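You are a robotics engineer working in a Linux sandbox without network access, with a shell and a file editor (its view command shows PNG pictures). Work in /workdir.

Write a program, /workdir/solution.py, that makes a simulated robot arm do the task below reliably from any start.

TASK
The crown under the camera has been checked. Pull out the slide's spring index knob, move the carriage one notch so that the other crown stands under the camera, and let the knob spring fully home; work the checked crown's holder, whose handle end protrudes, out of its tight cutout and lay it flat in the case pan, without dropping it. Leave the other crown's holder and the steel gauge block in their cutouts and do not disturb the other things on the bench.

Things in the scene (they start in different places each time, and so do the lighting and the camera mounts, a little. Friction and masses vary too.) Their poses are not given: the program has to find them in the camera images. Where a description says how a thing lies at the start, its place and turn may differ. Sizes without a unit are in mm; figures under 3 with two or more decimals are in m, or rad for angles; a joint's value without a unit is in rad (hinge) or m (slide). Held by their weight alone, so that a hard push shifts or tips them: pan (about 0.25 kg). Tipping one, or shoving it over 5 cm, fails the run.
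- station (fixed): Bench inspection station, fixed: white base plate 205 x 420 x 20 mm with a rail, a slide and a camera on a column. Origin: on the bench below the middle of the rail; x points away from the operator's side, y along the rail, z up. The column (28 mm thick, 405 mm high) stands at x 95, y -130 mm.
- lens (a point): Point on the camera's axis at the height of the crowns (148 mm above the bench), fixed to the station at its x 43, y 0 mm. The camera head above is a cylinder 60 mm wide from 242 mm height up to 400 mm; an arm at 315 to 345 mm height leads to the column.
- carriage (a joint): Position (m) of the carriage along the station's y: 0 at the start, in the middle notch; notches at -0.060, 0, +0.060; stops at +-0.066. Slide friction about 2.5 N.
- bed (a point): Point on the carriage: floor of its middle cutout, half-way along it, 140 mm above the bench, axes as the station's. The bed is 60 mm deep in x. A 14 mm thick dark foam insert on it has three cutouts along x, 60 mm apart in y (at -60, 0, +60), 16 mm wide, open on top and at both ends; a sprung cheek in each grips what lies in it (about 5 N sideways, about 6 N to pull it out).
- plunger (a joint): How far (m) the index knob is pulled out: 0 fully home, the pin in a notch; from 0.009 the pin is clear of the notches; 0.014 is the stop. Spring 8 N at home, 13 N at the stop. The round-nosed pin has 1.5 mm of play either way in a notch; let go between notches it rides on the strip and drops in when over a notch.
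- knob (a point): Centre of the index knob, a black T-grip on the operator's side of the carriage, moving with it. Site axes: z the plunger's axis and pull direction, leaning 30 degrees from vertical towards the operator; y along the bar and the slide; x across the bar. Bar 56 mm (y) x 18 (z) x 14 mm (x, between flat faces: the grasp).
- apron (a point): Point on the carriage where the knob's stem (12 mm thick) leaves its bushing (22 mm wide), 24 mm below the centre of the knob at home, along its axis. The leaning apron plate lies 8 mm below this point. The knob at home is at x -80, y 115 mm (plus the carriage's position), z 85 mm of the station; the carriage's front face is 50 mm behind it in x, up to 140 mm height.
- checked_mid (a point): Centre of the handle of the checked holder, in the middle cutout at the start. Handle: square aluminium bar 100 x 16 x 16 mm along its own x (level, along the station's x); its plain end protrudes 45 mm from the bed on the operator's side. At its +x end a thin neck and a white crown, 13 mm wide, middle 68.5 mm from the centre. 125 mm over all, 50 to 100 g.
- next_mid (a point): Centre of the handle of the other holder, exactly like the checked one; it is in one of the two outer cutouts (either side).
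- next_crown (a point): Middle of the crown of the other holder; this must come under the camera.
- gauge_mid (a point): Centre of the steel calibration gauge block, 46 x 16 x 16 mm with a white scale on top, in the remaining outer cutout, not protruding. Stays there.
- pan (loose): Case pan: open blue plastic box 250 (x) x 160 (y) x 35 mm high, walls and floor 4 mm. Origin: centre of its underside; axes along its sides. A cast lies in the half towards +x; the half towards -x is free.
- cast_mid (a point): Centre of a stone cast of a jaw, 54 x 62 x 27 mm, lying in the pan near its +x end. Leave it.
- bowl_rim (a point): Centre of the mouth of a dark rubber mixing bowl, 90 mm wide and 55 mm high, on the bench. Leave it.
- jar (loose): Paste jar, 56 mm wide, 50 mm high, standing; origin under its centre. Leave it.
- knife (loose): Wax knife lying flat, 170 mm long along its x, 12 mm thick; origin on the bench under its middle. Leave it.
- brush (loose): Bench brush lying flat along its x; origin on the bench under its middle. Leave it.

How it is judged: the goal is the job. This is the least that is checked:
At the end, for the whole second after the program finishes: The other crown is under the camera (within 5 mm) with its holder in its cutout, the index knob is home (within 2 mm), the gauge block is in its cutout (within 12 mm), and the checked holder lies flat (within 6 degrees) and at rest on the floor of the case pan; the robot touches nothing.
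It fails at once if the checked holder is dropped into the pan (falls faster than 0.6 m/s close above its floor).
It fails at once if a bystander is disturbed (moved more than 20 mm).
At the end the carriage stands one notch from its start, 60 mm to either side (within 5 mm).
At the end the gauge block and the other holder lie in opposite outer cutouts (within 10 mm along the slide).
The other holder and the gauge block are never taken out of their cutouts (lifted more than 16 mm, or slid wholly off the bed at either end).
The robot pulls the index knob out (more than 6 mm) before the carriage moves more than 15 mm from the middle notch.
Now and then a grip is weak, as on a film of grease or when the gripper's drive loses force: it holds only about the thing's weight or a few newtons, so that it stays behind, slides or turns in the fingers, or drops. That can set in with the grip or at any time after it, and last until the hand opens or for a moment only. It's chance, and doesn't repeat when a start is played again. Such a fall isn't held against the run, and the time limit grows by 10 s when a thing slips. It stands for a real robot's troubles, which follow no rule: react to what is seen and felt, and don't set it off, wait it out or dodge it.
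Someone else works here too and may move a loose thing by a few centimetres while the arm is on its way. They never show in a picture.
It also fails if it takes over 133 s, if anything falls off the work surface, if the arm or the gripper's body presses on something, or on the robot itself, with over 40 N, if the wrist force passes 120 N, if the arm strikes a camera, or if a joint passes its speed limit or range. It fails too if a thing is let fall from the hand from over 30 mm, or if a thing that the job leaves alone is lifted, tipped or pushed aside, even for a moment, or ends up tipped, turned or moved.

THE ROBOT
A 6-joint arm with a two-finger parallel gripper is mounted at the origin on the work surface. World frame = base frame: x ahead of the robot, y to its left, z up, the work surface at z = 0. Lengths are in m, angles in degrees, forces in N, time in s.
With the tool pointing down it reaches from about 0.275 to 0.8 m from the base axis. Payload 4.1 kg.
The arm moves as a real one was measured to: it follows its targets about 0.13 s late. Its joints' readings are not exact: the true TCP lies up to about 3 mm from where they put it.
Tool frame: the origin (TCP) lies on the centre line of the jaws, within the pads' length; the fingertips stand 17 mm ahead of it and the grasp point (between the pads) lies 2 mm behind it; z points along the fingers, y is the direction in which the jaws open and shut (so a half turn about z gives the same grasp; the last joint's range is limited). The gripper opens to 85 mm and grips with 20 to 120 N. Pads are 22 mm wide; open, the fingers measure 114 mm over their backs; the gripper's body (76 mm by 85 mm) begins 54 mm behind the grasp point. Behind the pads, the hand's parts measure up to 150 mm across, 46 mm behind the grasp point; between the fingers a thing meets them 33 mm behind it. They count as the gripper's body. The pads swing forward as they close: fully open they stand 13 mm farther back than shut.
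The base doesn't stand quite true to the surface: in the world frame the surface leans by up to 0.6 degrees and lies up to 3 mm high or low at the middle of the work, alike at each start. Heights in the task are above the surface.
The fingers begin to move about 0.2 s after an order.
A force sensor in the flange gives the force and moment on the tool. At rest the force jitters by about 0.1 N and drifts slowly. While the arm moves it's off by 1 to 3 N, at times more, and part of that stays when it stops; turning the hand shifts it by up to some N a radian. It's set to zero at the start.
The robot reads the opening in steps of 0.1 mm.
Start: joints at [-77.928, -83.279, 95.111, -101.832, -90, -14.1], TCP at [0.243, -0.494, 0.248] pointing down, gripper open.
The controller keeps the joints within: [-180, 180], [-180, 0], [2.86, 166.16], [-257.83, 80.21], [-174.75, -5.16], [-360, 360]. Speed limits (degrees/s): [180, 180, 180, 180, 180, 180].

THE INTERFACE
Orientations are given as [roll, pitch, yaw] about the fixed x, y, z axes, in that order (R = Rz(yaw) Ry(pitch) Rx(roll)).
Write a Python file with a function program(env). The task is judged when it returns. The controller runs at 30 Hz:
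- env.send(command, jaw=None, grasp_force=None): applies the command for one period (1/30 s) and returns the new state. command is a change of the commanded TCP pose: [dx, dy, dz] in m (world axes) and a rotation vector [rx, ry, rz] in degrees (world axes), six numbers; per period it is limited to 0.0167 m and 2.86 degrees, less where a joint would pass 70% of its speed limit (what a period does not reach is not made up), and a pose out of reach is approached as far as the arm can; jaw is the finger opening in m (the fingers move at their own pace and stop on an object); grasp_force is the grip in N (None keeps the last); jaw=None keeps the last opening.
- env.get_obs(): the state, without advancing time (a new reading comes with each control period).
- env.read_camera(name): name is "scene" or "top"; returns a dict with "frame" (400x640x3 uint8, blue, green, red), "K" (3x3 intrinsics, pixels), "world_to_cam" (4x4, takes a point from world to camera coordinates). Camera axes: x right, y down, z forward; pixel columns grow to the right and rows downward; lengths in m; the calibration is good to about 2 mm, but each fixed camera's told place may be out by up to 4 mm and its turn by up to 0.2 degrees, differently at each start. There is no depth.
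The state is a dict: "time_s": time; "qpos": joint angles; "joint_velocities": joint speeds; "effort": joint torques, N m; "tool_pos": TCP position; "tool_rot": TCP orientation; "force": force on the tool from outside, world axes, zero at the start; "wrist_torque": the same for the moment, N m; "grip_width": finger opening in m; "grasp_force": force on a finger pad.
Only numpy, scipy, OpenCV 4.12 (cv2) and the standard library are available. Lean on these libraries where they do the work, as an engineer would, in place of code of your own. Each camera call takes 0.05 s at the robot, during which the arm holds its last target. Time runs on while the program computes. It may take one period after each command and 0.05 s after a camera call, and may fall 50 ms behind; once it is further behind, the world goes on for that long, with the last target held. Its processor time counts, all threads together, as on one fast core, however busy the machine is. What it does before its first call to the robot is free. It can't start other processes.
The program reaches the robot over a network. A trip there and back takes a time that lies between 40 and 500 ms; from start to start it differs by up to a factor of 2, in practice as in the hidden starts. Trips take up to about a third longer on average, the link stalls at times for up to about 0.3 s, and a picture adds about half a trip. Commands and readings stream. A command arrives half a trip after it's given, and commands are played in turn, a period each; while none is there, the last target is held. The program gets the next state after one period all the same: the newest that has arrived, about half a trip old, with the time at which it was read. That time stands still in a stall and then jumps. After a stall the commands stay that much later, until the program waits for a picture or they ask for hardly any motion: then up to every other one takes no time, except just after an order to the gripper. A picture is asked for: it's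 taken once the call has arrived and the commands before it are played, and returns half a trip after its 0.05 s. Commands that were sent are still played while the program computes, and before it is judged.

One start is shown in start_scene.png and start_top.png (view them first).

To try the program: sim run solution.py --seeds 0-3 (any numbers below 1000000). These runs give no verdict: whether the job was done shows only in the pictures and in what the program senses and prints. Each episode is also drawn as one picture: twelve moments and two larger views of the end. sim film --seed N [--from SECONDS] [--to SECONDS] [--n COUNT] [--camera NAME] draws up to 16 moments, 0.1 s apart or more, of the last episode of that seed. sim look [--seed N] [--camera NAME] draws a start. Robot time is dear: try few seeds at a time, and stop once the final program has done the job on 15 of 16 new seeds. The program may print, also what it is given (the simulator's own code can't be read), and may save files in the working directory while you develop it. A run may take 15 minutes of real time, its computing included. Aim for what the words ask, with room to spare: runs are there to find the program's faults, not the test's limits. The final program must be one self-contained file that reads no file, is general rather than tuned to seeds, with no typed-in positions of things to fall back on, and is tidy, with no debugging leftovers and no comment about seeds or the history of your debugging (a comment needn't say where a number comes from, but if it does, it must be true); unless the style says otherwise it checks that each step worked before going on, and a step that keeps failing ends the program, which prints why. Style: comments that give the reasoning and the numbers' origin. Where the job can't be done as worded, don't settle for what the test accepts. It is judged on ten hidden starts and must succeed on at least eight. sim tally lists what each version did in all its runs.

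```bash
cd /workdir; ls -la; sim --help; nproc; python3 -V
```

View /workdir/start_scene.png

View /workdir/start_top.png

```text
total 664
drwxr-xr-x  3 agent agent   4096 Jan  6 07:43 .
drwxr-xr-x 23 root  root    4096 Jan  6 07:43 ..
drwxr-xr-x  2 agent agent   4096 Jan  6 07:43 pics
-rw-r--r--  1 agent agent 362174 Jan  1  1970 start_scene.png
-rw-r--r--  1 agent agent 302485 Jan  1  1970 start_top.png
usage: sim [-h] {run,look,film,tally} ...

positional arguments:
  {run,look,film,tally}

options:
  -h, --help            show this help message and exit
4
Python 3.13.15
```

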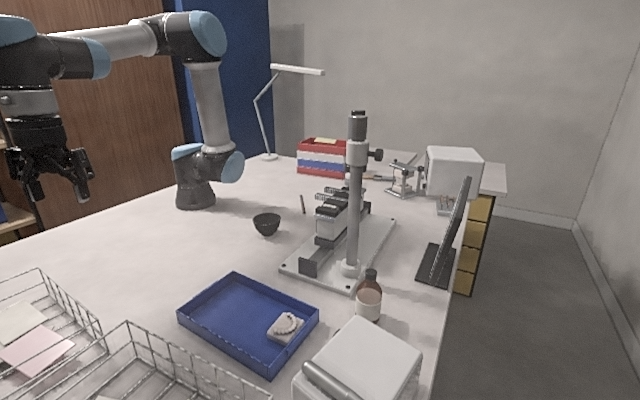

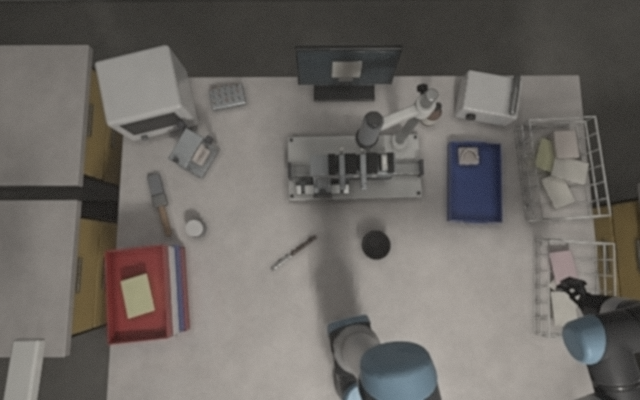

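```bash
cd /workdir; for c in run look film tally; do sim $c --help; done; ls pics; sim tally; python3 -c "import cv2,scipy,numpy;print(cv2.__version__,scipy.__version__,numpy.__version__)"; pip list 2>/dev/null
```

```bash
cd /workdir; python3 -c "
import cv2
a=cv2.imread('start_top.png')[100:240,270:520];b=cv2.imread('start_scene.png')[100:310,260:420]
cv2.imwrite('/tmp/a.png',cv2.resize(a,None,fx=6,fy=6,interpolation=cv2.INTER_CUBIC));cv2.imwrite('/tmp/b.png',cv2.resize(b,None,fx=6,fy=6,interpolation=cv2.INTER_CUBIC))"
```

View /tmp/a.png

View /tmp/b.png

```text
usage: sim run [-h] [--seeds SEEDS] [--film] program

positional arguments:
  program

options:
  -h, --help     show this help message and exit
  --seeds SEEDS
  --film
usage: sim look [-h] [--seed SEED] [--camera CAMERA]

options:
  -h, --help       show this help message and exit
  --seed SEED
  --camera CAMERA
usage: sim film [-h] [--seed SEED] [--from START] [--to STOP] [--n N]
                [--camera CAMERA]

options:
  -h, --help       show this help message and exit
  --seed SEED
  --from START
  --to STOP
  --n N
  --camera CAMERA
usage: sim tally [-h] [program]

positional arguments:
  program

options:
  -h, --help  show this help message and exit
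no runs yet
4.12.0 1.16.1 2.3.5
```

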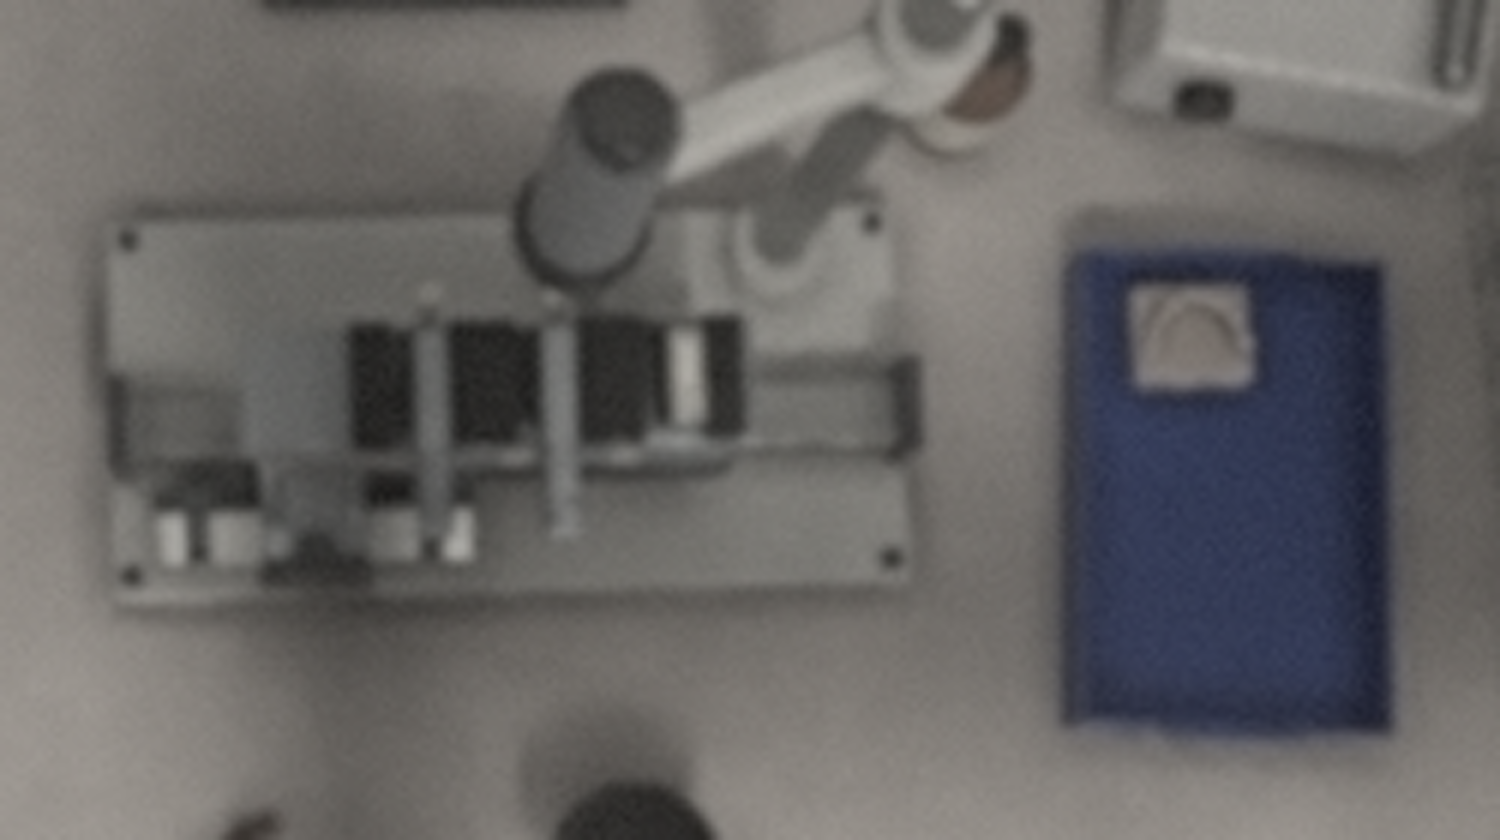

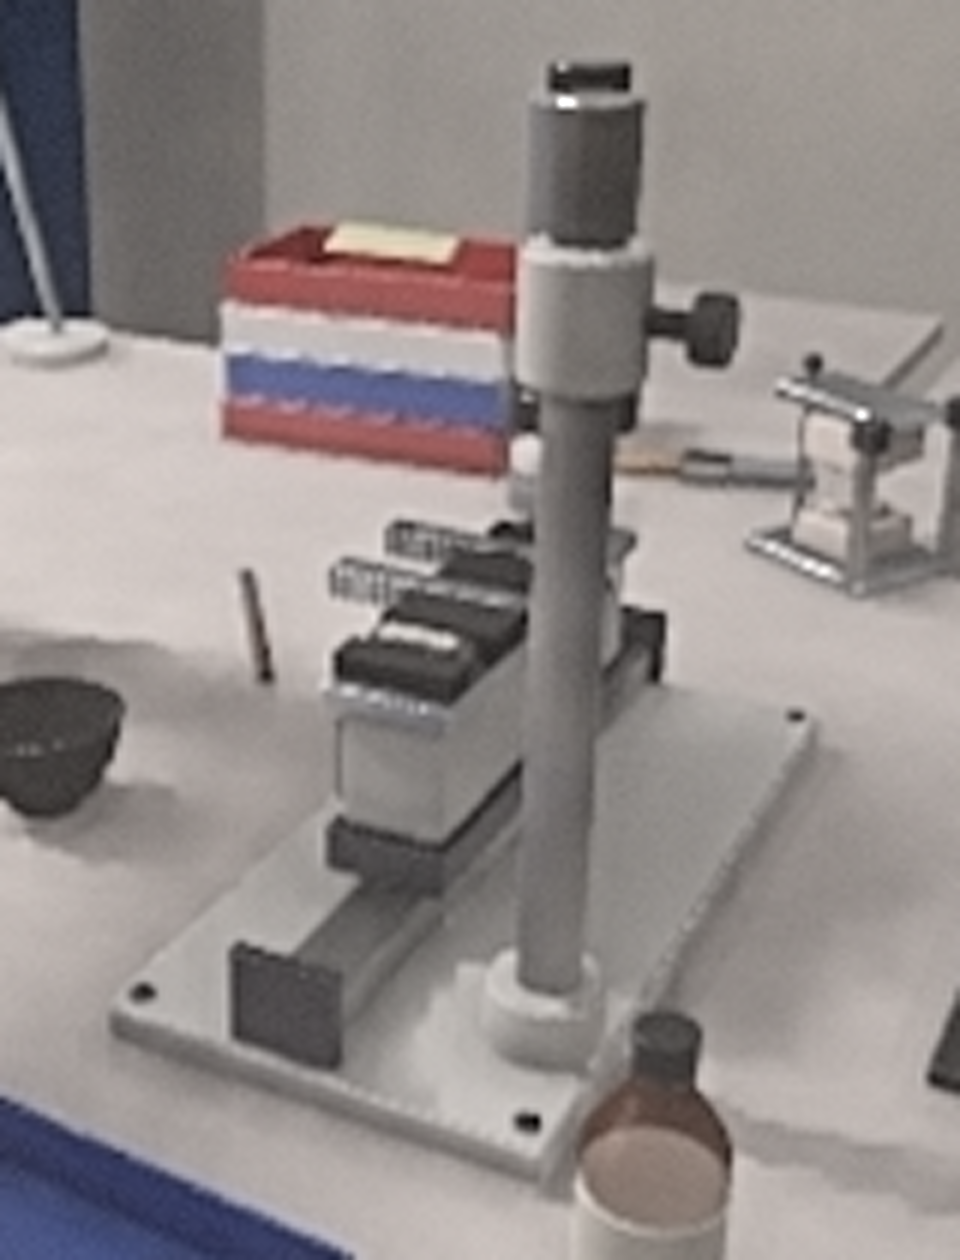

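```bash
cd /workdir; mkdir -p data; cat > grab.py <<'E'
import numpy as np, pickle, time, os
def program(env):
    o=env.get_obs(); print(o)
    d={}
    for n in ("top","scene"):
        d[n]=[]
        for i in range(3):
            c=env.read_camera(n); d[n].append(c); print(n,env.get_obs()['time_s'])
        print(c['K'],np.linalg.inv(c['world_to_cam']).round(4),c.keys())
    k=len(os.listdir('data'))
    pickle.dump(d,open('data/g_%d.pkl'%int(abs(c['world_to_cam'][0,3])*1e6),'wb'))
    print('saved',int(abs(c['world_to_cam'][0,3])*1e6))
E
time sim run grab.py --seeds 0-7; sim look --seed 9; ls pics data
```

```text
seed 0: ran (5.67 s)
  peaks (forces smoothed over 0.04 s; joint_speed as a share of its limit): {'wrist_N': 0.03, 'joint_speed': 0.0}
  printed:
    {'time_s': 0.0, 'qpos': array([ -77.9282189 ,  -83.27941552,   95.11145236, -101.83155975,
            -90.00021046,  -14.1009497 ]), 'joint_velocities': array([ 0.10107433, -0.03721518, -0.13632955, -0.12354825, -0.10402203,
            0.00749334]), 'effort': array([-1.25012099e-01, -2.76723439e+01, -2.27327301e+01, -2.53236391e+00,
            1.49275527e-03,  1.43497566e-03]), 'tool_pos': array([ 0.2425907 , -0.49358601,  0.24830186]), 'tool_rot': array([ 1.79999912e+02,  5.13988903e-04, -6.38272692e+01]), 'force': array([0., 0., 0.]), 'wrist_torque': array([-4.54392508e-05, -6.39344776e-04,  3.86746304e-04]), 'grasp_force': 0.0, 'grip_width': 0.085396}
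    top 0.5083
    top 1.2
    top 1.9917
    [[399.60468699   0.         318.25473153]
     [  0.         399.60468699 198.79556509]
     [  0.           0.           1.        ]] [[-0.0059 -0.9924  0.1232  0.3798]
     [-1.      0.0066  0.0054  0.0845]
     [-0.0062 -0.1231 -0.9924  1.2404]
     [ 0.      0.      0.      1.    ]] dict_keys(['frame', 'K', 'world_to_cam'])
    scene 2.675
    scene 3.4667
    scene 4.1417
    [[304.24582601   0.         318.79761286]
     [  0.         304.24582601 193.07995362]
     [  0.           0.           1.        ]] [[ 0.8879  0.184  -0.4216  0.9467]
     [ 0.46   -0.3489  0.8165 -0.7397]
     [ 0.0031 -0.9189 -0.3944  0.5093]
     [ 0.      0.      0.      1.    ]] dict_keys(['frame', 'K', 'world_to_cam'])
    saved 501916
seed 1: ran (5.17 s)
  peaks (forces smoothed over 0.04 s; joint_speed as a share of its limit): {'wrist_N': 0.03, 'joint_speed': 0.0}
  printed:
    {'time_s': 0.0, 'qpos': array([ -77.9282189 ,  -83.27941552,   95.11076481, -101.83224729,
            -90.00021046,  -14.10026216]), 'joint_velocities': array([-0.0150182 ,  0.04462195, -0.11156902, -0.06066536,  0.21902724,
            0.15397545]), 'effort': array([-1.24233077e-01, -2.76770547e+01, -2.27309521e+01, -2.53183041e+00,
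            5.46247869e-03,  3.34336684e-03]), 'tool_pos': array([ 0.24259219, -0.49359297,  0.24830886]), 'tool_rot': array([ 1.79999577e+02, -8.19680374e-04, -6.38279567e+01]), 'force': array([0., 0., 0.]), 'wrist_torque': array([0.00741037, 0.00493996, 0.00279231]), 'grasp_force': 0.0, 'grip_width': 0.085396}
    top 0.4333
    top 0.975
    top 1.7417
    [[399.60468699   0.         318.25473153]
     [  0.         399.60468699 198.79556509]
     [  0.           0.           1.        ]] [[-0.0201 -0.991   0.1321  0.3648]
     [-0.9997  0.0213  0.0076  0.0942]
     [-0.0104 -0.1319 -0.9912  1.2631]
     [ 0.      0.      0.      1.    ]] dict_keys(['frame', 'K', 'world_to_cam'])
    scene 2.3667
    scene 3.0167
    scene 3.65
    [[304.24582601   0.         318.79761286]
     [  0.         304.24582601 193.07995362]
     [  0.           0.           1.        ]] [[ 0.8914  0.1695 -0.4203  0.9485]
     [ 0.4531 -0.3138  0.8344 -0.7614]
     [ 0.0096 -0.9342 -0.3565  0.4726]
     [ 0.      0.      0.      1.    ]] dict_keys(['frame', 'K', 'world_to_cam'])
    saved 505045
seed 2: ran (4.6 s)
  peaks (forces smoothed over 0.04 s; joint_speed as a share of its limit): {'wrist_N': 0.03, 'joint_speed': 0.0}
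  printed:
    {'time_s': 0.0, 'qpos': array([ -77.92753135,  -83.27941552,   95.11145236, -101.83155975,
            -90.00021046,  -14.10026216]), 'joint_velocities': array([-0.03595334, -0.06019345,  0.13854625,  0.00689288,  0.13768199,
           -0.1159492 ]), 'effort': array([-1.24999194e-01, -2.76802213e+01, -2.27328705e+01, -2.53243553e+00,
            1.81872282e-03, -2.58969995e-03]), 'tool_pos': array([ 0.24259663, -0.49358309,  0.24830186]), 'tool_rot': array([ 1.79999912e+02,  5.13987848e-04, -6.38272692e+01]), 'force': array([0., 0., 0.]), 'wrist_torque': array([-0.00011376,  0.00107656,  0.00081183]), 'grasp_force': 0.0, 'grip_width': 0.085396}
    top 0.375
    top 0.9083
    top 1.45
    [[399.60468699   0.         318.25473153]
     [  0.         399.60468699 198.79556509]
     [  0.           0.           1.        ]] [[ 0.0149 -0.9918  0.1267  0.3745]
     [-0.9997 -0.0172 -0.0169  0.112 ]
     [ 0.0189 -0.1264 -0.9918  1.2663]
     [ 0.      0.      0.      1.    ]] dict_keys(['frame', 'K', 'world_to_cam'])
    scene 2.0083
    scene 2.5417
    scene 3.1333
    [[304.24582601   0.         318.79761286]
     [  0.         304.24582601 193.07995362]
     [  0.           0.           1.        ]] [[ 0.885   0.1633 -0.4359  0.9666]
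     [ 0.4649 -0.3558  0.8107 -0.7351]
     [-0.0227 -0.9202 -0.3908  0.497 ]
     [ 0.      0.      0.      1.    ]] dict_keys(['frame', 'K', 'world_to_cam'])
    saved 502425
seed 3: ran (5.55 s)
  peaks (forces smoothed over 0.04 s; joint_speed as a share of its limit): {'wrist_N': 0.03, 'joint_speed': 0.0}
  printed:
    {'time_s': 0.0, 'qpos': array([ -77.92753135,  -83.27941552,   95.11076481, -101.83155975,
            -89.99952291,  -14.10026216]), 'joint_velocities': array([-0.06360052,  0.09890755,  0.05016145,  0.04031099,  0.00279418,
           -0.07652523]), 'effort': array([-1.28005903e-01, -2.76855415e+01, -2.27336798e+01, -2.52840522e+00,
            3.51393179e-03, -5.17150660e-04]), 'tool_pos': array([ 0.24260048, -0.4935864 ,  0.24830766]), 'tool_rot': array([-1.79999589e+02, -3.20346658e-04, -6.38272692e+01]), 'force': array([0., 0., 0.]), 'wrist_torque': array([-0.00583377,  0.00091373,  0.00444723]), 'grasp_force': 0.0, 'grip_width': 0.085396}
    top 0.5
    top 1.15
    top 1.9583
    [[399.60468699   0.         318.25473153]
     [  0.         399.60468699 198.79556509]
     [  0.           0.           1.        ]] [[ 0.0232 -0.995   0.0974  0.3878]
     [-0.9996 -0.0214  0.0195  0.0951]
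     [-0.0173 -0.0978 -0.9951  1.2675]
     [ 0.      0.      0.      1.    ]] dict_keys(['frame', 'K', 'world_to_cam'])
    scene 2.6167
    scene 3.3
    scene 4.0167
    [[304.24582601   0.         318.79761286]
     [  0.         304.24582601 193.07995362]
     [  0.           0.           1.        ]] [[ 0.8845  0.1797 -0.4306  0.9652]
     [ 0.4666 -0.3465  0.8138 -0.751 ]
     [-0.003  -0.9207 -0.3904  0.498 ]
     [ 0.      0.      0.      1.    ]] dict_keys(['frame', 'K', 'world_to_cam'])
    saved 501838
seed 4: ran (4.28 s)
  peaks (forces smoothed over 0.04 s; joint_speed as a share of its limit): {'wrist_N': 0.03, 'joint_speed': 0.0}
  printed:
    {'time_s': 0.0, 'qpos': array([ -77.92753135,  -83.27941552,   95.11145236, -101.83155975,
            -90.00021046,  -14.10026216]), 'joint_velocities': array([-0.00122316,  0.0547819 , -0.01596182, -0.12861438, -0.04152585,
            0.04742722]), 'effort': array([-1.25625693e-01, -2.76830086e+01, -2.27336959e+01, -2.53101092e+00,
           -1.39399406e-03, -1.96781673e-03]), 'tool_pos': array([ 0.24259663, -0.49358309,  0.24830186]), 'tool_rot': array([ 1.79999912e+02,  5.13987848e-04, -6.38272692e+01]), 'force': array([0., 0., 0.]), 'wrist_torque': array([ 0.00103487, -0.00193554,  0.00905739]), 'grasp_force': 0.0, 'grip_width': 0.085396}
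    top 0.3583
    top 0.8333
    top 1.275
    [[399.60468699   0.         318.25473153]
     [  0.         399.60468699 198.79556509]
     [  0.           0.           1.        ]] [[ 0.0132 -0.9908  0.1346  0.3655]
     [-0.9997 -0.0101  0.0238  0.0813]
     [-0.0222 -0.1349 -0.9906  1.2673]
     [ 0.      0.      0.      1.    ]] dict_keys(['frame', 'K', 'world_to_cam'])
    scene 1.8333
    scene 2.3667
    scene 2.8
    [[304.24582601   0.         318.79761286]
     [  0.         304.24582601 193.07995362]
     [  0.           0.           1.        ]] [[ 0.878   0.1706 -0.4473  0.963 ]
     [ 0.4787 -0.3301  0.8136 -0.7253]
     [-0.0089 -0.9284 -0.3714  0.4962]
     [ 0.      0.      0.      1.    ]] dict_keys(['frame', 'K', 'world_to_cam'])
    saved 493885
seed 5: ran (5.48 s)
  peaks (forces smoothed over 0.04 s; joint_speed as a share of its limit): {'wrist_N': 0.03, 'joint_speed': 0.0}
  printed:
    {'time_s': 0.0, 'qpos': array([ -77.92753135,  -83.27941552,   95.11076481, -101.83224729,
            -90.00021046,  -14.1009497 ]), 'joint_velocities': array([ 0.06274261,  0.19220425, -0.05005654, -0.20351648,  0.08769925,
            0.00485378]), 'effort': array([-1.25270354e-01, -2.76895927e+01, -2.27372941e+01, -2.52935516e+00,
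           -2.35817233e-03,  1.67049843e-03]), 'tool_pos': array([ 0.24259811, -0.49359005,  0.24830886]), 'tool_rot': array([ 1.79999577e+02, -8.19675299e-04, -6.38265816e+01]), 'force': array([0., 0., 0.]), 'wrist_torque': array([-0.00871675, -0.00306578, -0.00074366]), 'grasp_force': 0.0, 'grip_width': 0.085396}
    top 0.5417
    top 1.25
    top 1.8917
    [[399.60468699   0.         318.25473153]
     [  0.         399.60468699 198.79556509]
     [  0.           0.           1.        ]] [[-0.0148 -0.9929  0.1181  0.3737]
     [-0.9999  0.0136 -0.0105  0.1067]
     [ 0.0088 -0.1183 -0.9929  1.2546]
     [ 0.      0.      0.      1.    ]] dict_keys(['frame', 'K', 'world_to_cam'])
    scene 2.5917
    scene 3.2
    scene 3.925
    [[304.24582601   0.         318.79761286]
     [  0.         304.24582601 193.07995362]
     [  0.           0.           1.        ]] [[ 0.8913  0.1868 -0.4131  0.952 ]
     [ 0.4529 -0.3233  0.8309 -0.7531]
     [ 0.0217 -0.9277 -0.3727  0.4959]
     [ 0.      0.      0.      1.    ]] dict_keys(['frame', 'K', 'world_to_cam'])
    saved 518282
seed 6: ran (6.12 s)
  peaks (forces smoothed over 0.04 s; joint_speed as a share of its limit): {'wrist_N': 0.03, 'joint_speed': 0.0}
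  printed:
    {'time_s': 0.0, 'qpos': array([ -77.9282189 ,  -83.27941552,   95.11076481, -101.83155975,
            -90.00021046,  -14.10026216]), 'joint_velocities': array([-0.07363012,  0.15976873,  0.04415693, -0.14186979, -0.01782422,
            0.0599517 ]), 'effort': array([-1.26742770e-01, -2.76833877e+01, -2.27331082e+01, -2.52764440e+00,
            5.25676978e-03,  1.60439018e-03]), 'tool_pos': array([ 0.24259155, -0.49358996,  0.24830766]), 'tool_rot': array([ 1.79999745e+02, -1.52846263e-04, -6.38279567e+01]), 'force': array([0., 0., 0.]), 'wrist_torque': array([ 0.00107815, -0.00583339,  0.00402234]), 'grasp_force': 0.0, 'grip_width': 0.085396}
    top 0.525
    top 1.4167
    top 2.2167
    [[399.60468699   0.         318.25473153]
     [  0.         399.60468699 198.79556509]
     [  0.           0.           1.        ]] [[ 0.0119 -0.9943  0.1062  0.4018]
     [-0.9999 -0.0112  0.0076  0.0802]
     [-0.0064 -0.1063 -0.9943  1.2553]
     [ 0.      0.      0.      1.    ]] dict_keys(['frame', 'K', 'world_to_cam'])
    scene 3.0167
    scene 3.7833
    scene 4.5917
    [[304.24582601   0.         318.79761286]
     [  0.         304.24582601 193.07995362]
     [  0.           0.           1.        ]] [[ 0.8898  0.1782 -0.4201  0.9479]
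     [ 0.4563 -0.3362  0.8239 -0.7471]
     [ 0.0056 -0.9248 -0.3804  0.502 ]
     [ 0.      0.      0.      1.    ]] dict_keys(['frame', 'K', 'world_to_cam'])
    saved 505254
seed 7: ran (4.85 s)
  peaks (forces smoothed over 0.04 s; joint_speed as a share of its limit): {'wrist_N': 0.03, 'joint_speed': 0.0}
  printed:
    {'time_s': 0.0, 'qpos': array([ -77.9282189 ,  -83.27941552,   95.11076481, -101.83224729,
            -90.00021046,  -14.1009497 ]), 'joint_velocities': array([-0.04981964,  0.02136977,  0.04065941, -0.03855947,  0.17516271,
           -0.08954741]), 'effort': array([-1.25718974e-01, -2.76793375e+01, -2.27360199e+01, -2.52421843e+00,
           -9.33907331e-04, -4.99787390e-03]), 'tool_pos': array([ 0.24259219, -0.49359297,  0.24830886]), 'tool_rot': array([ 1.79999577e+02, -8.19675300e-04, -6.38272692e+01]), 'force': array([0., 0., 0.]), 'wrist_torque': array([ 0.00687421, -0.00239606, -0.00634699]), 'grasp_force': 0.0, 'grip_width': 0.085396}
    top 0.4583
    top 1.0917
    top 1.65
    [[399.60468699   0.         318.25473153]
     [  0.         399.60468699 198.79556509]
     [  0.           0.           1.        ]] [[ 0.0287 -0.9906  0.1337  0.3621]
     [-0.9994 -0.0256  0.0249  0.0859]
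     [-0.0213 -0.1343 -0.9907  1.2466]
     [ 0.      0.      0.      1.    ]] dict_keys(['frame', 'K', 'world_to_cam'])
    scene 2.2583
    scene 2.8
    scene 3.375
    [[304.24582601   0.         318.79761286]
     [  0.         304.24582601 193.07995362]
     [  0.           0.           1.        ]] [[ 0.8999  0.1371 -0.4139  0.9414]
     [ 0.4353 -0.3392  0.834  -0.7582]
     [-0.0261 -0.9307 -0.3649  0.4714]
     [ 0.      0.      0.      1.    ]] dict_keys(['frame', 'K', 'world_to_cam'])
    saved 504835
8 run
picture: /workdir/pics/look_1.png
data:
g_493885.pkl
g_501838.pkl
g_501916.pkl
g_502425.pkl
g_504835.pkl
g_505045.pkl
g_505254.pkl
g_518282.pkl

pics:
look_1.png

real	0m12.161s
user	0m0.009s
sys	0m0.017s
```

```bash
cd /workdir/data; i=0; for k in 501916 505045 502425 501838 493885 518282 505254 504835; do mv g_$k.pkl s$i.pkl; i=$((i+1)); done; cd ..; python3 -c "
import pickle,cv2,numpy as np
for n in ('top','scene'):
  ims=[pickle.load(open(f'data/s{i}.pkl','rb'))[n][0]['frame'] for i in range(8)]+[]
  cv2.imwrite(f'/tmp/{n}.png',np.vstack([np.hstack(ims[i:i+2]) for i in range(0,8,2)]))
print(cv2.imread('pics/look_1.png').shape)
"
```

View /tmp/top.png

View /tmp/scene.png

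View /workdir/pics/look_1.png

```text
(400, 640, 3)
```

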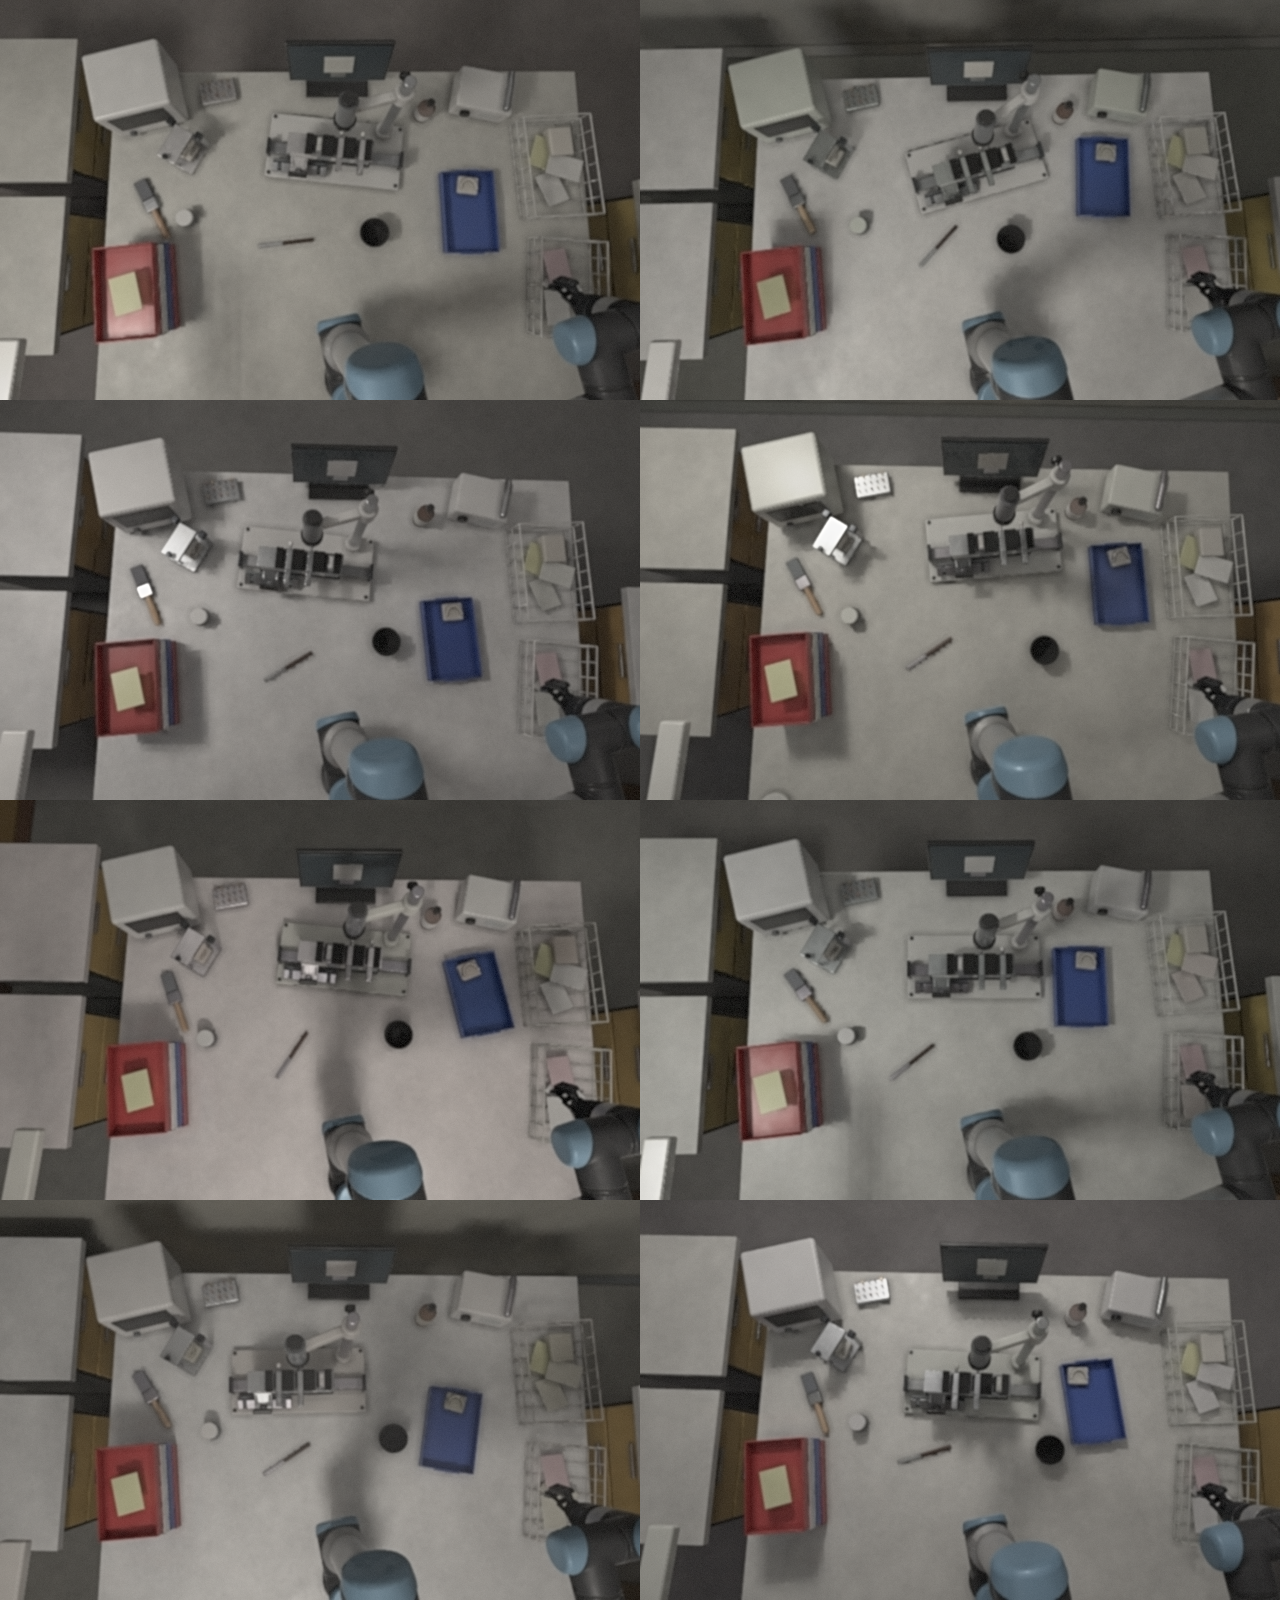

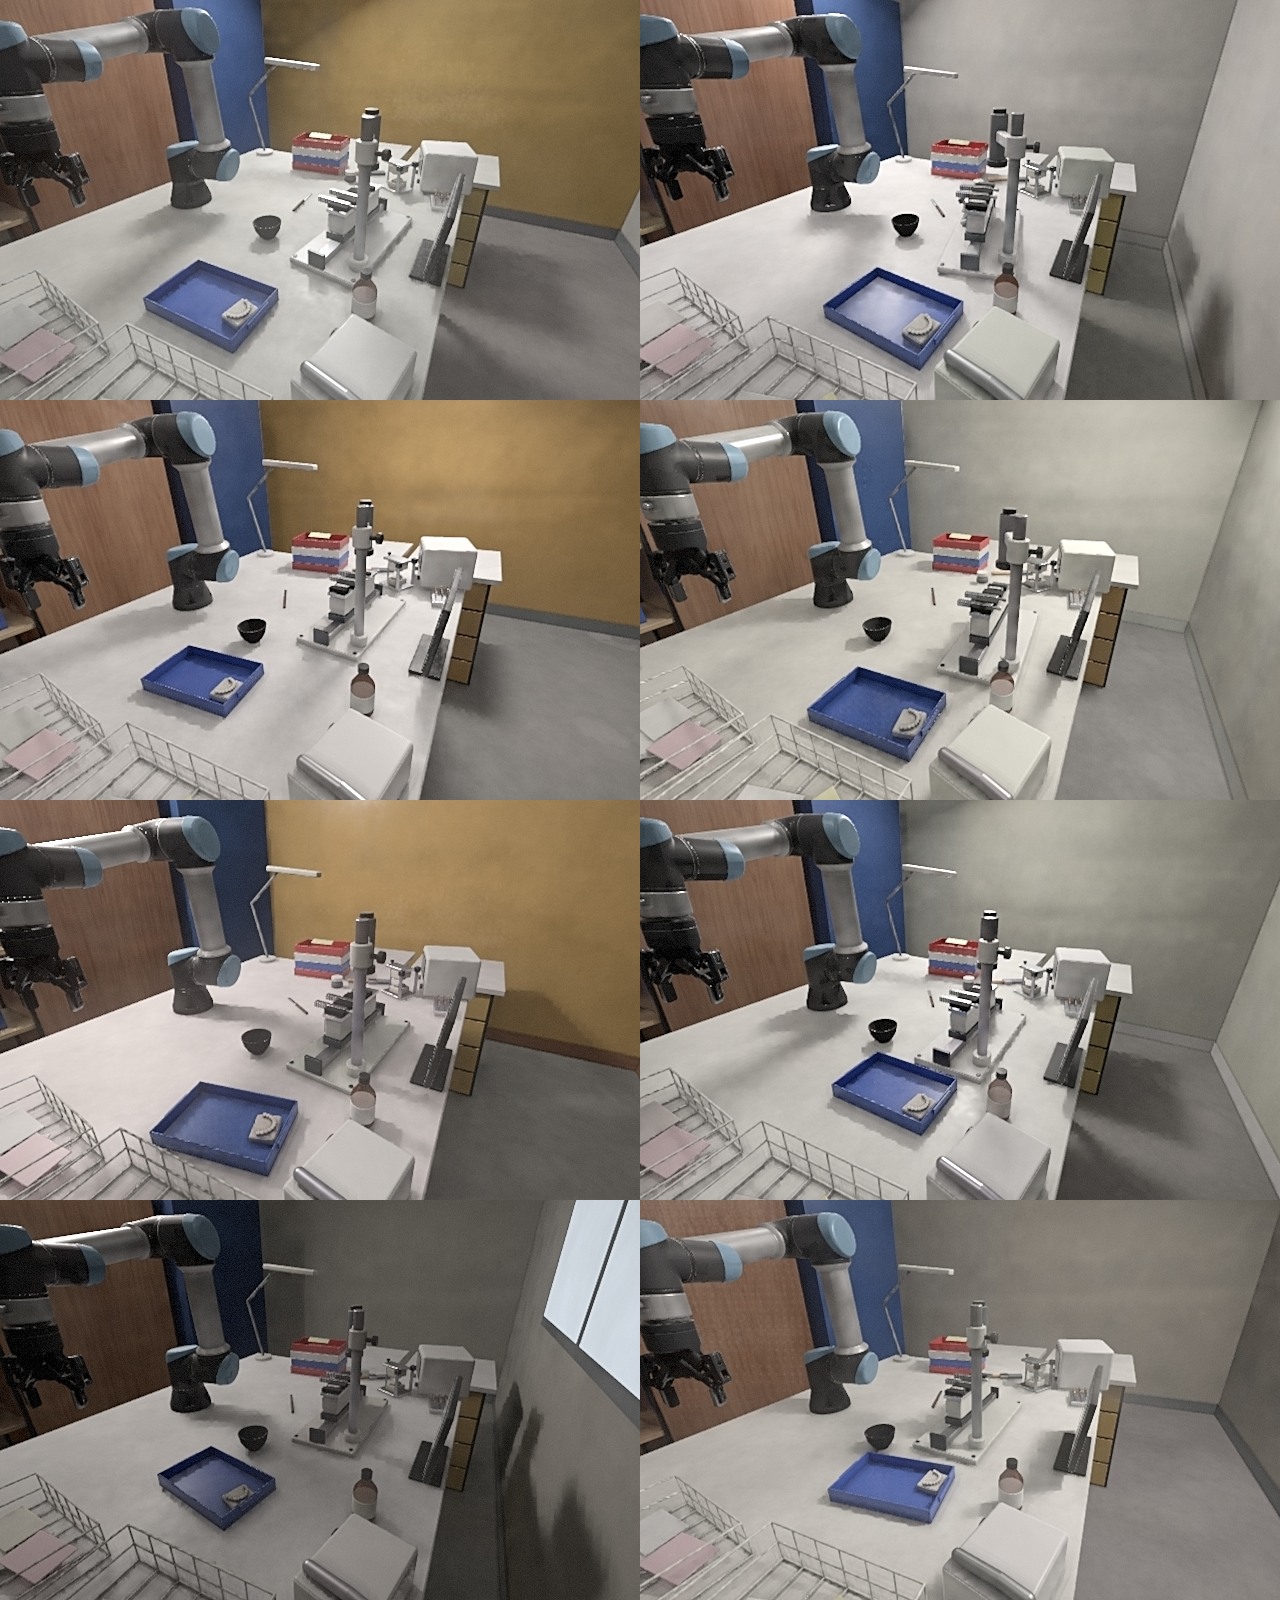

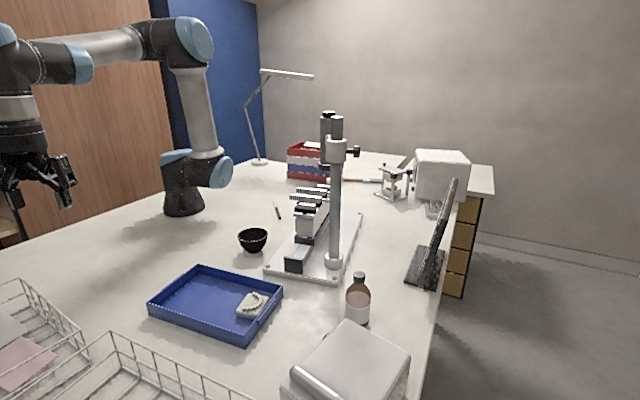

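```bash
cd /workdir; sim look --seed 9 --camera foo; cat > dev.py <<'E'
import pickle,cv2,numpy as np
from scipy.optimize import least_squares
def load(i,n):
    d=pickle.load(open(f'data/s{i}.pkl','rb'))[n]
    c=dict(d[0]); c['avg']=np.mean([x['frame'] for x in d],0).astype(np.float32); return c
def proj(c,P):
    q=P@c['world_to_cam'][:3,:3].T+c['world_to_cam'][:3,3]; q=q@c['K'].T; return q[...,:2]/q[...,2:]
def back(c,uv,z):
    T=np.linalg.inv(c['world_to_cam']); d=np.c_[uv,np.ones(len(uv))]@np.linalg.inv(c['K']).T@T[:3,:3].T
    return T[:3,3]+d*((z-T[2,3])/d[:,2])[:,None]
def W(p,P):
    c,s=np.cos(p[2]),np.sin(p[2]); return P@np.array([[c,s,0],[-s,c,0],[0,0,1]])+[p[0],p[1],0]
def rect(c,p,z,xr,yr,res,key='avg'):
    X,Y=np.meshgrid(np.arange(xr[1],xr[0],-res),np.arange(yr[1],yr[0],-res),indexing='ij')
    uv=proj(c,W(p,np.dstack([X,Y,X*0+z]))).astype(np.float32)
    return cv2.remap(c[key],uv[...,0],uv[...,1],cv2.INTER_CUBIC)
E
cat > t1.py <<'E'
from dev import *
out=[]
for i in range(8):
    c=load(i,'top'); r=rect(c,(0,0,0),.02,(.45,.85),(-.3,.35),.001); out.append(r)
cv2.imwrite('/tmp/a.png',np.clip(1.4*np.vstack([np.hstack(out[i:i+2]) for i in range(0,8,2)]),0,255))
E
python3 t1.py
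```

View /tmp/a.png

```text
refused: cameras: scene, top
[ WARN:0@0.324] global loadsave.cpp:1063 imwrite_ Unsupported depth image for selected encoder is fallbacked to CV_8U.
```

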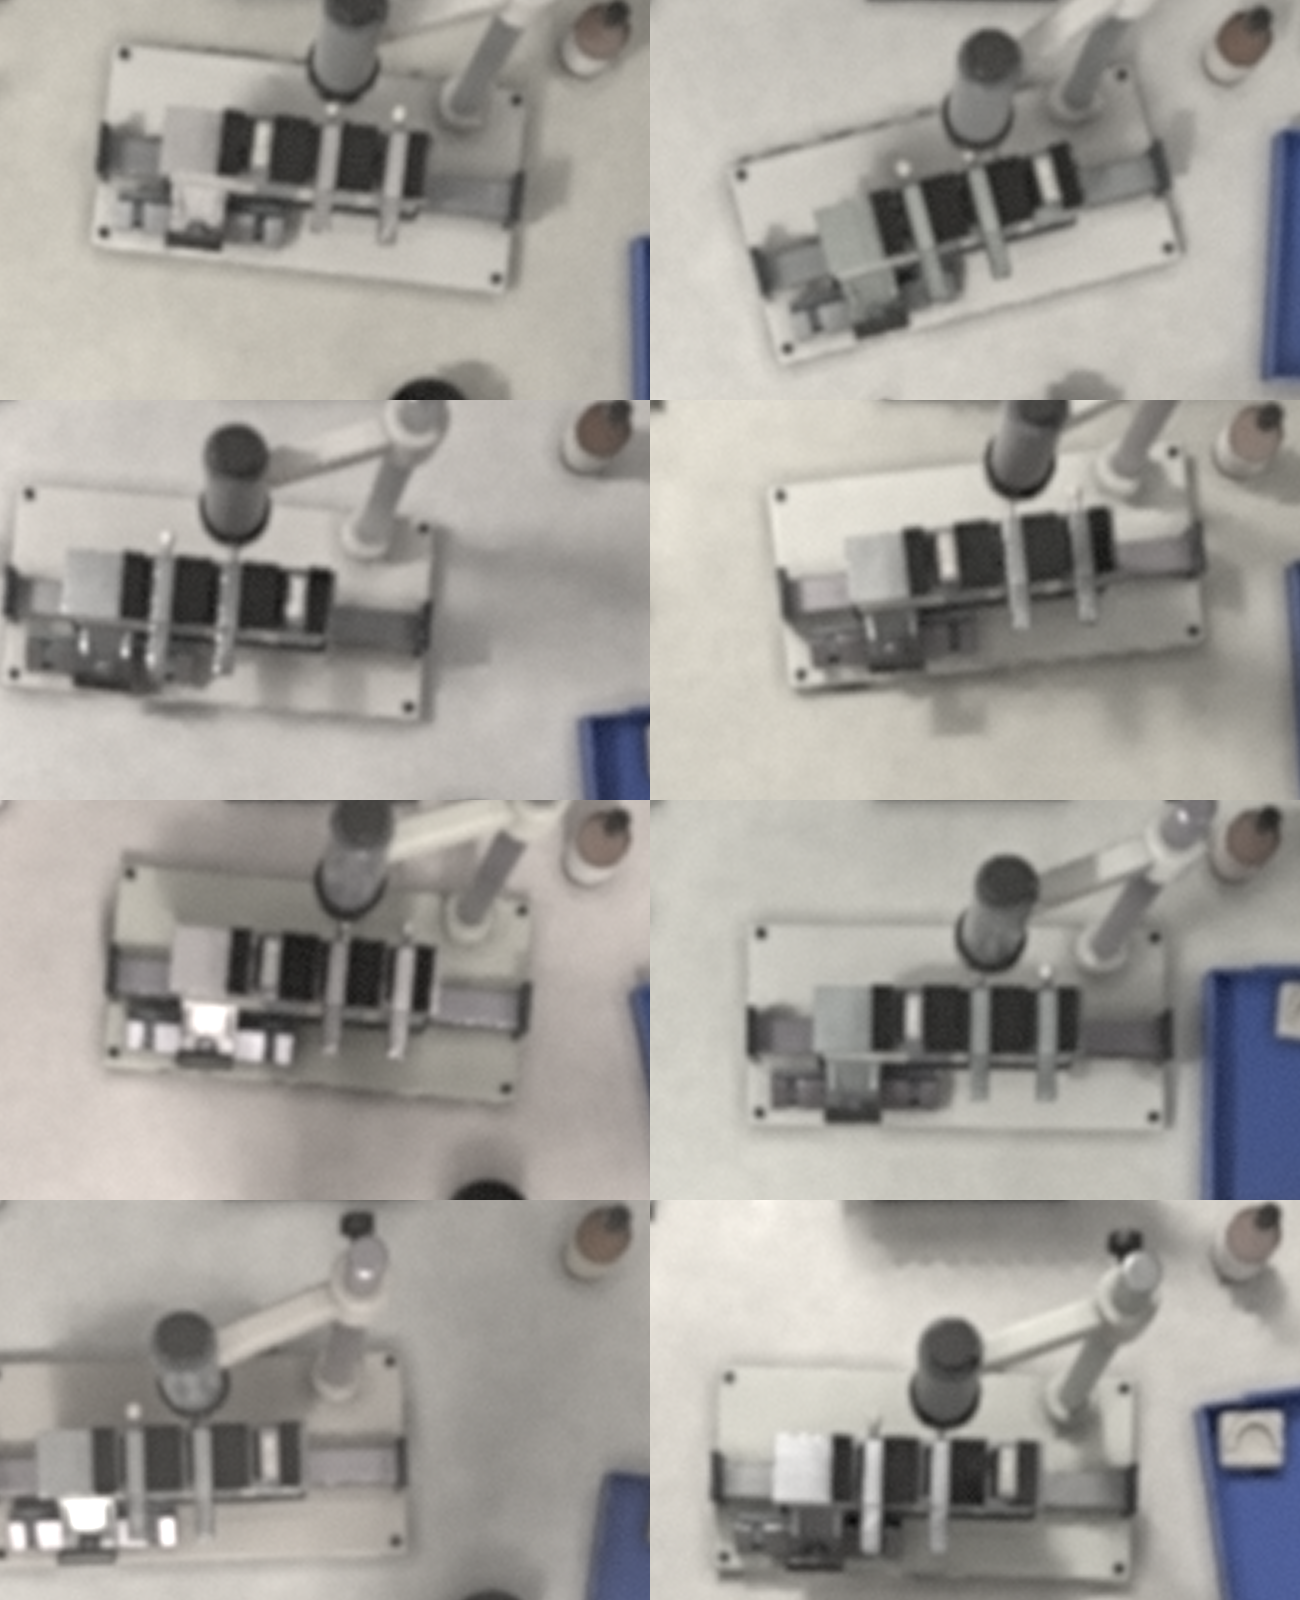

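```bash
cd /workdir; cat > t2.py <<'E'
from dev import *
def spots(c):
    g=np.log(c['avg'].mean(2)+5)
    bh=cv2.morphologyEx(cv2.GaussianBlur(g,(0,0),.7),cv2.MORPH_BLACKHAT,cv2.getStructuringElement(cv2.MORPH_ELLIPSE,(7,7)))
    s=cv2.GaussianBlur(g,(0,0),1.3)
    xx=cv2.Sobel(s,-1,2,0,ksize=1);yy=cv2.Sobel(s,-1,0,2,ksize=1);xy=cv2.Sobel(s,-1,1,1,ksize=1)/4
    lo=(xx+yy)/2-np.hypot((xx-yy)/2,xy)
    v,u=np.nonzero((lo==cv2.dilate(lo,np.ones((5,5))))&(lo>.02)); k=(u>1)&(u<638)&(v>1)&(v<398);u=u[k];v=v[k]
    du=(s[v,u-1]-s[v,u+1])/2/xx[v,u]; dv=(s[v-1,u]-s[v+1,u])/2/yy[v,u]
    return np.c_[u+du,v+dv],lo[v,u]
from scipy.spatial import cKDTree
poses=[]
for i in range(8):
    c=load(i,'top'); uv,s=spots(c); P=back(c,uv,.021)[:,:2]; t=cKDTree(P); best=(0,)
    for a in range(len(P)):
      for b in range(len(P)):
        d=P[b]-P[a]; L=np.hypot(*d)
        if abs(L-.394)<.008 and d[1]>.2:
            n=np.array([d[1],-d[0]])/L*.18
            e,j=t.query([P[a]+n,P[b]+n])
            if e.max()<.007:
                sc=s[[a,b,*j]].min()
                if sc>best[0]: best=(sc,[a,b,*j])
    Q=P[best[1]]; d=Q[1]-Q[0]+Q[3]-Q[2]; yaw=np.arctan2(-d[0],d[1])
    print(i,len(P),s[best[1]].round(3),Q.mean(0).round(4),np.degrees(yaw).round(2),[round(np.hypot(*(Q[a]-Q[b]))*1000,1) for a,b in((0,1),(2,3),(0,2),(1,3))])
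    poses.append((*Q.mean(0),yaw))
np.save('/tmp/poses.npy',poses)
rows=[]
for z in(.154,.093):
  ims=[rect(load(i,'top'),p,z,(-.13,.11),(-.22,.22),.0005) for i,p in enumerate(poses)]
  m=np.mean(ims,0)*1.5
  for x in np.arange(-.12,.11,.02): cv2.line(m,(0,int((.11-x)/.0005)),(880,int((.11-x)/.0005)),(0,0,255) if abs(x)<1e-6 else (0,160,0),1)
  for y in np.arange(-.2,.21,.02): cv2.line(m,(int((.22-y)/.0005),0),(int((.22-y)/.0005),480),(0,0,255) if abs(y)<1e-6 else (0,160,0),1)
  rows.append(np.hstack([m,ims[1]*1.5]))
cv2.imwrite('/tmp/a.png',np.clip(np.vstack(rows),0,255).astype(np.uint8))
E
python3 t2.py
```

View /tmp/a.png

```text
0 240 [0.08  0.107 0.083 0.095] [0.6842 0.0397] -6.75 [np.float64(395.1), np.float64(395.0), np.float64(180.0), np.float64(180.2)]
1 237 [0.071 0.088 0.073 0.077] [0.6392 0.0454] 14.69 [np.float64(394.2), np.float64(393.2), np.float64(179.6), np.float64(180.1)]
2 250 [0.084 0.082 0.067 0.092] [0.6489 0.1311] -5.09 [np.float64(395.8), np.float64(395.4), np.float64(178.1), np.float64(180.3)]
3 257 [0.08  0.077 0.085 0.082] [0.6867 0.0131] 6.34 [np.float64(394.0), np.float64(395.3), np.float64(180.3), np.float64(180.6)]
4 249 [0.083 0.088 0.07  0.068] [0.6696 0.0324] -5.39 [np.float64(393.9), np.float64(394.1), np.float64(179.4), np.float64(180.4)]
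5 248 [0.091 0.103 0.079 0.104] [0.6253 0.0429] -0.61 [np.float64(394.2), np.float64(393.5), np.float64(179.9), np.float64(179.8)]
6 198 [0.069 0.087 0.072 0.07 ] [0.5933 0.1548] 1.79 [np.float64(395.6), np.float64(396.3), np.float64(180.7), np.float64(180.7)]
7 240 [0.076 0.072 0.081 0.078] [0.5771 0.0761] -1.67 [np.float64(395.2), np.float64(395.5), np.float64(180.5), np.float64(179.6)]
```

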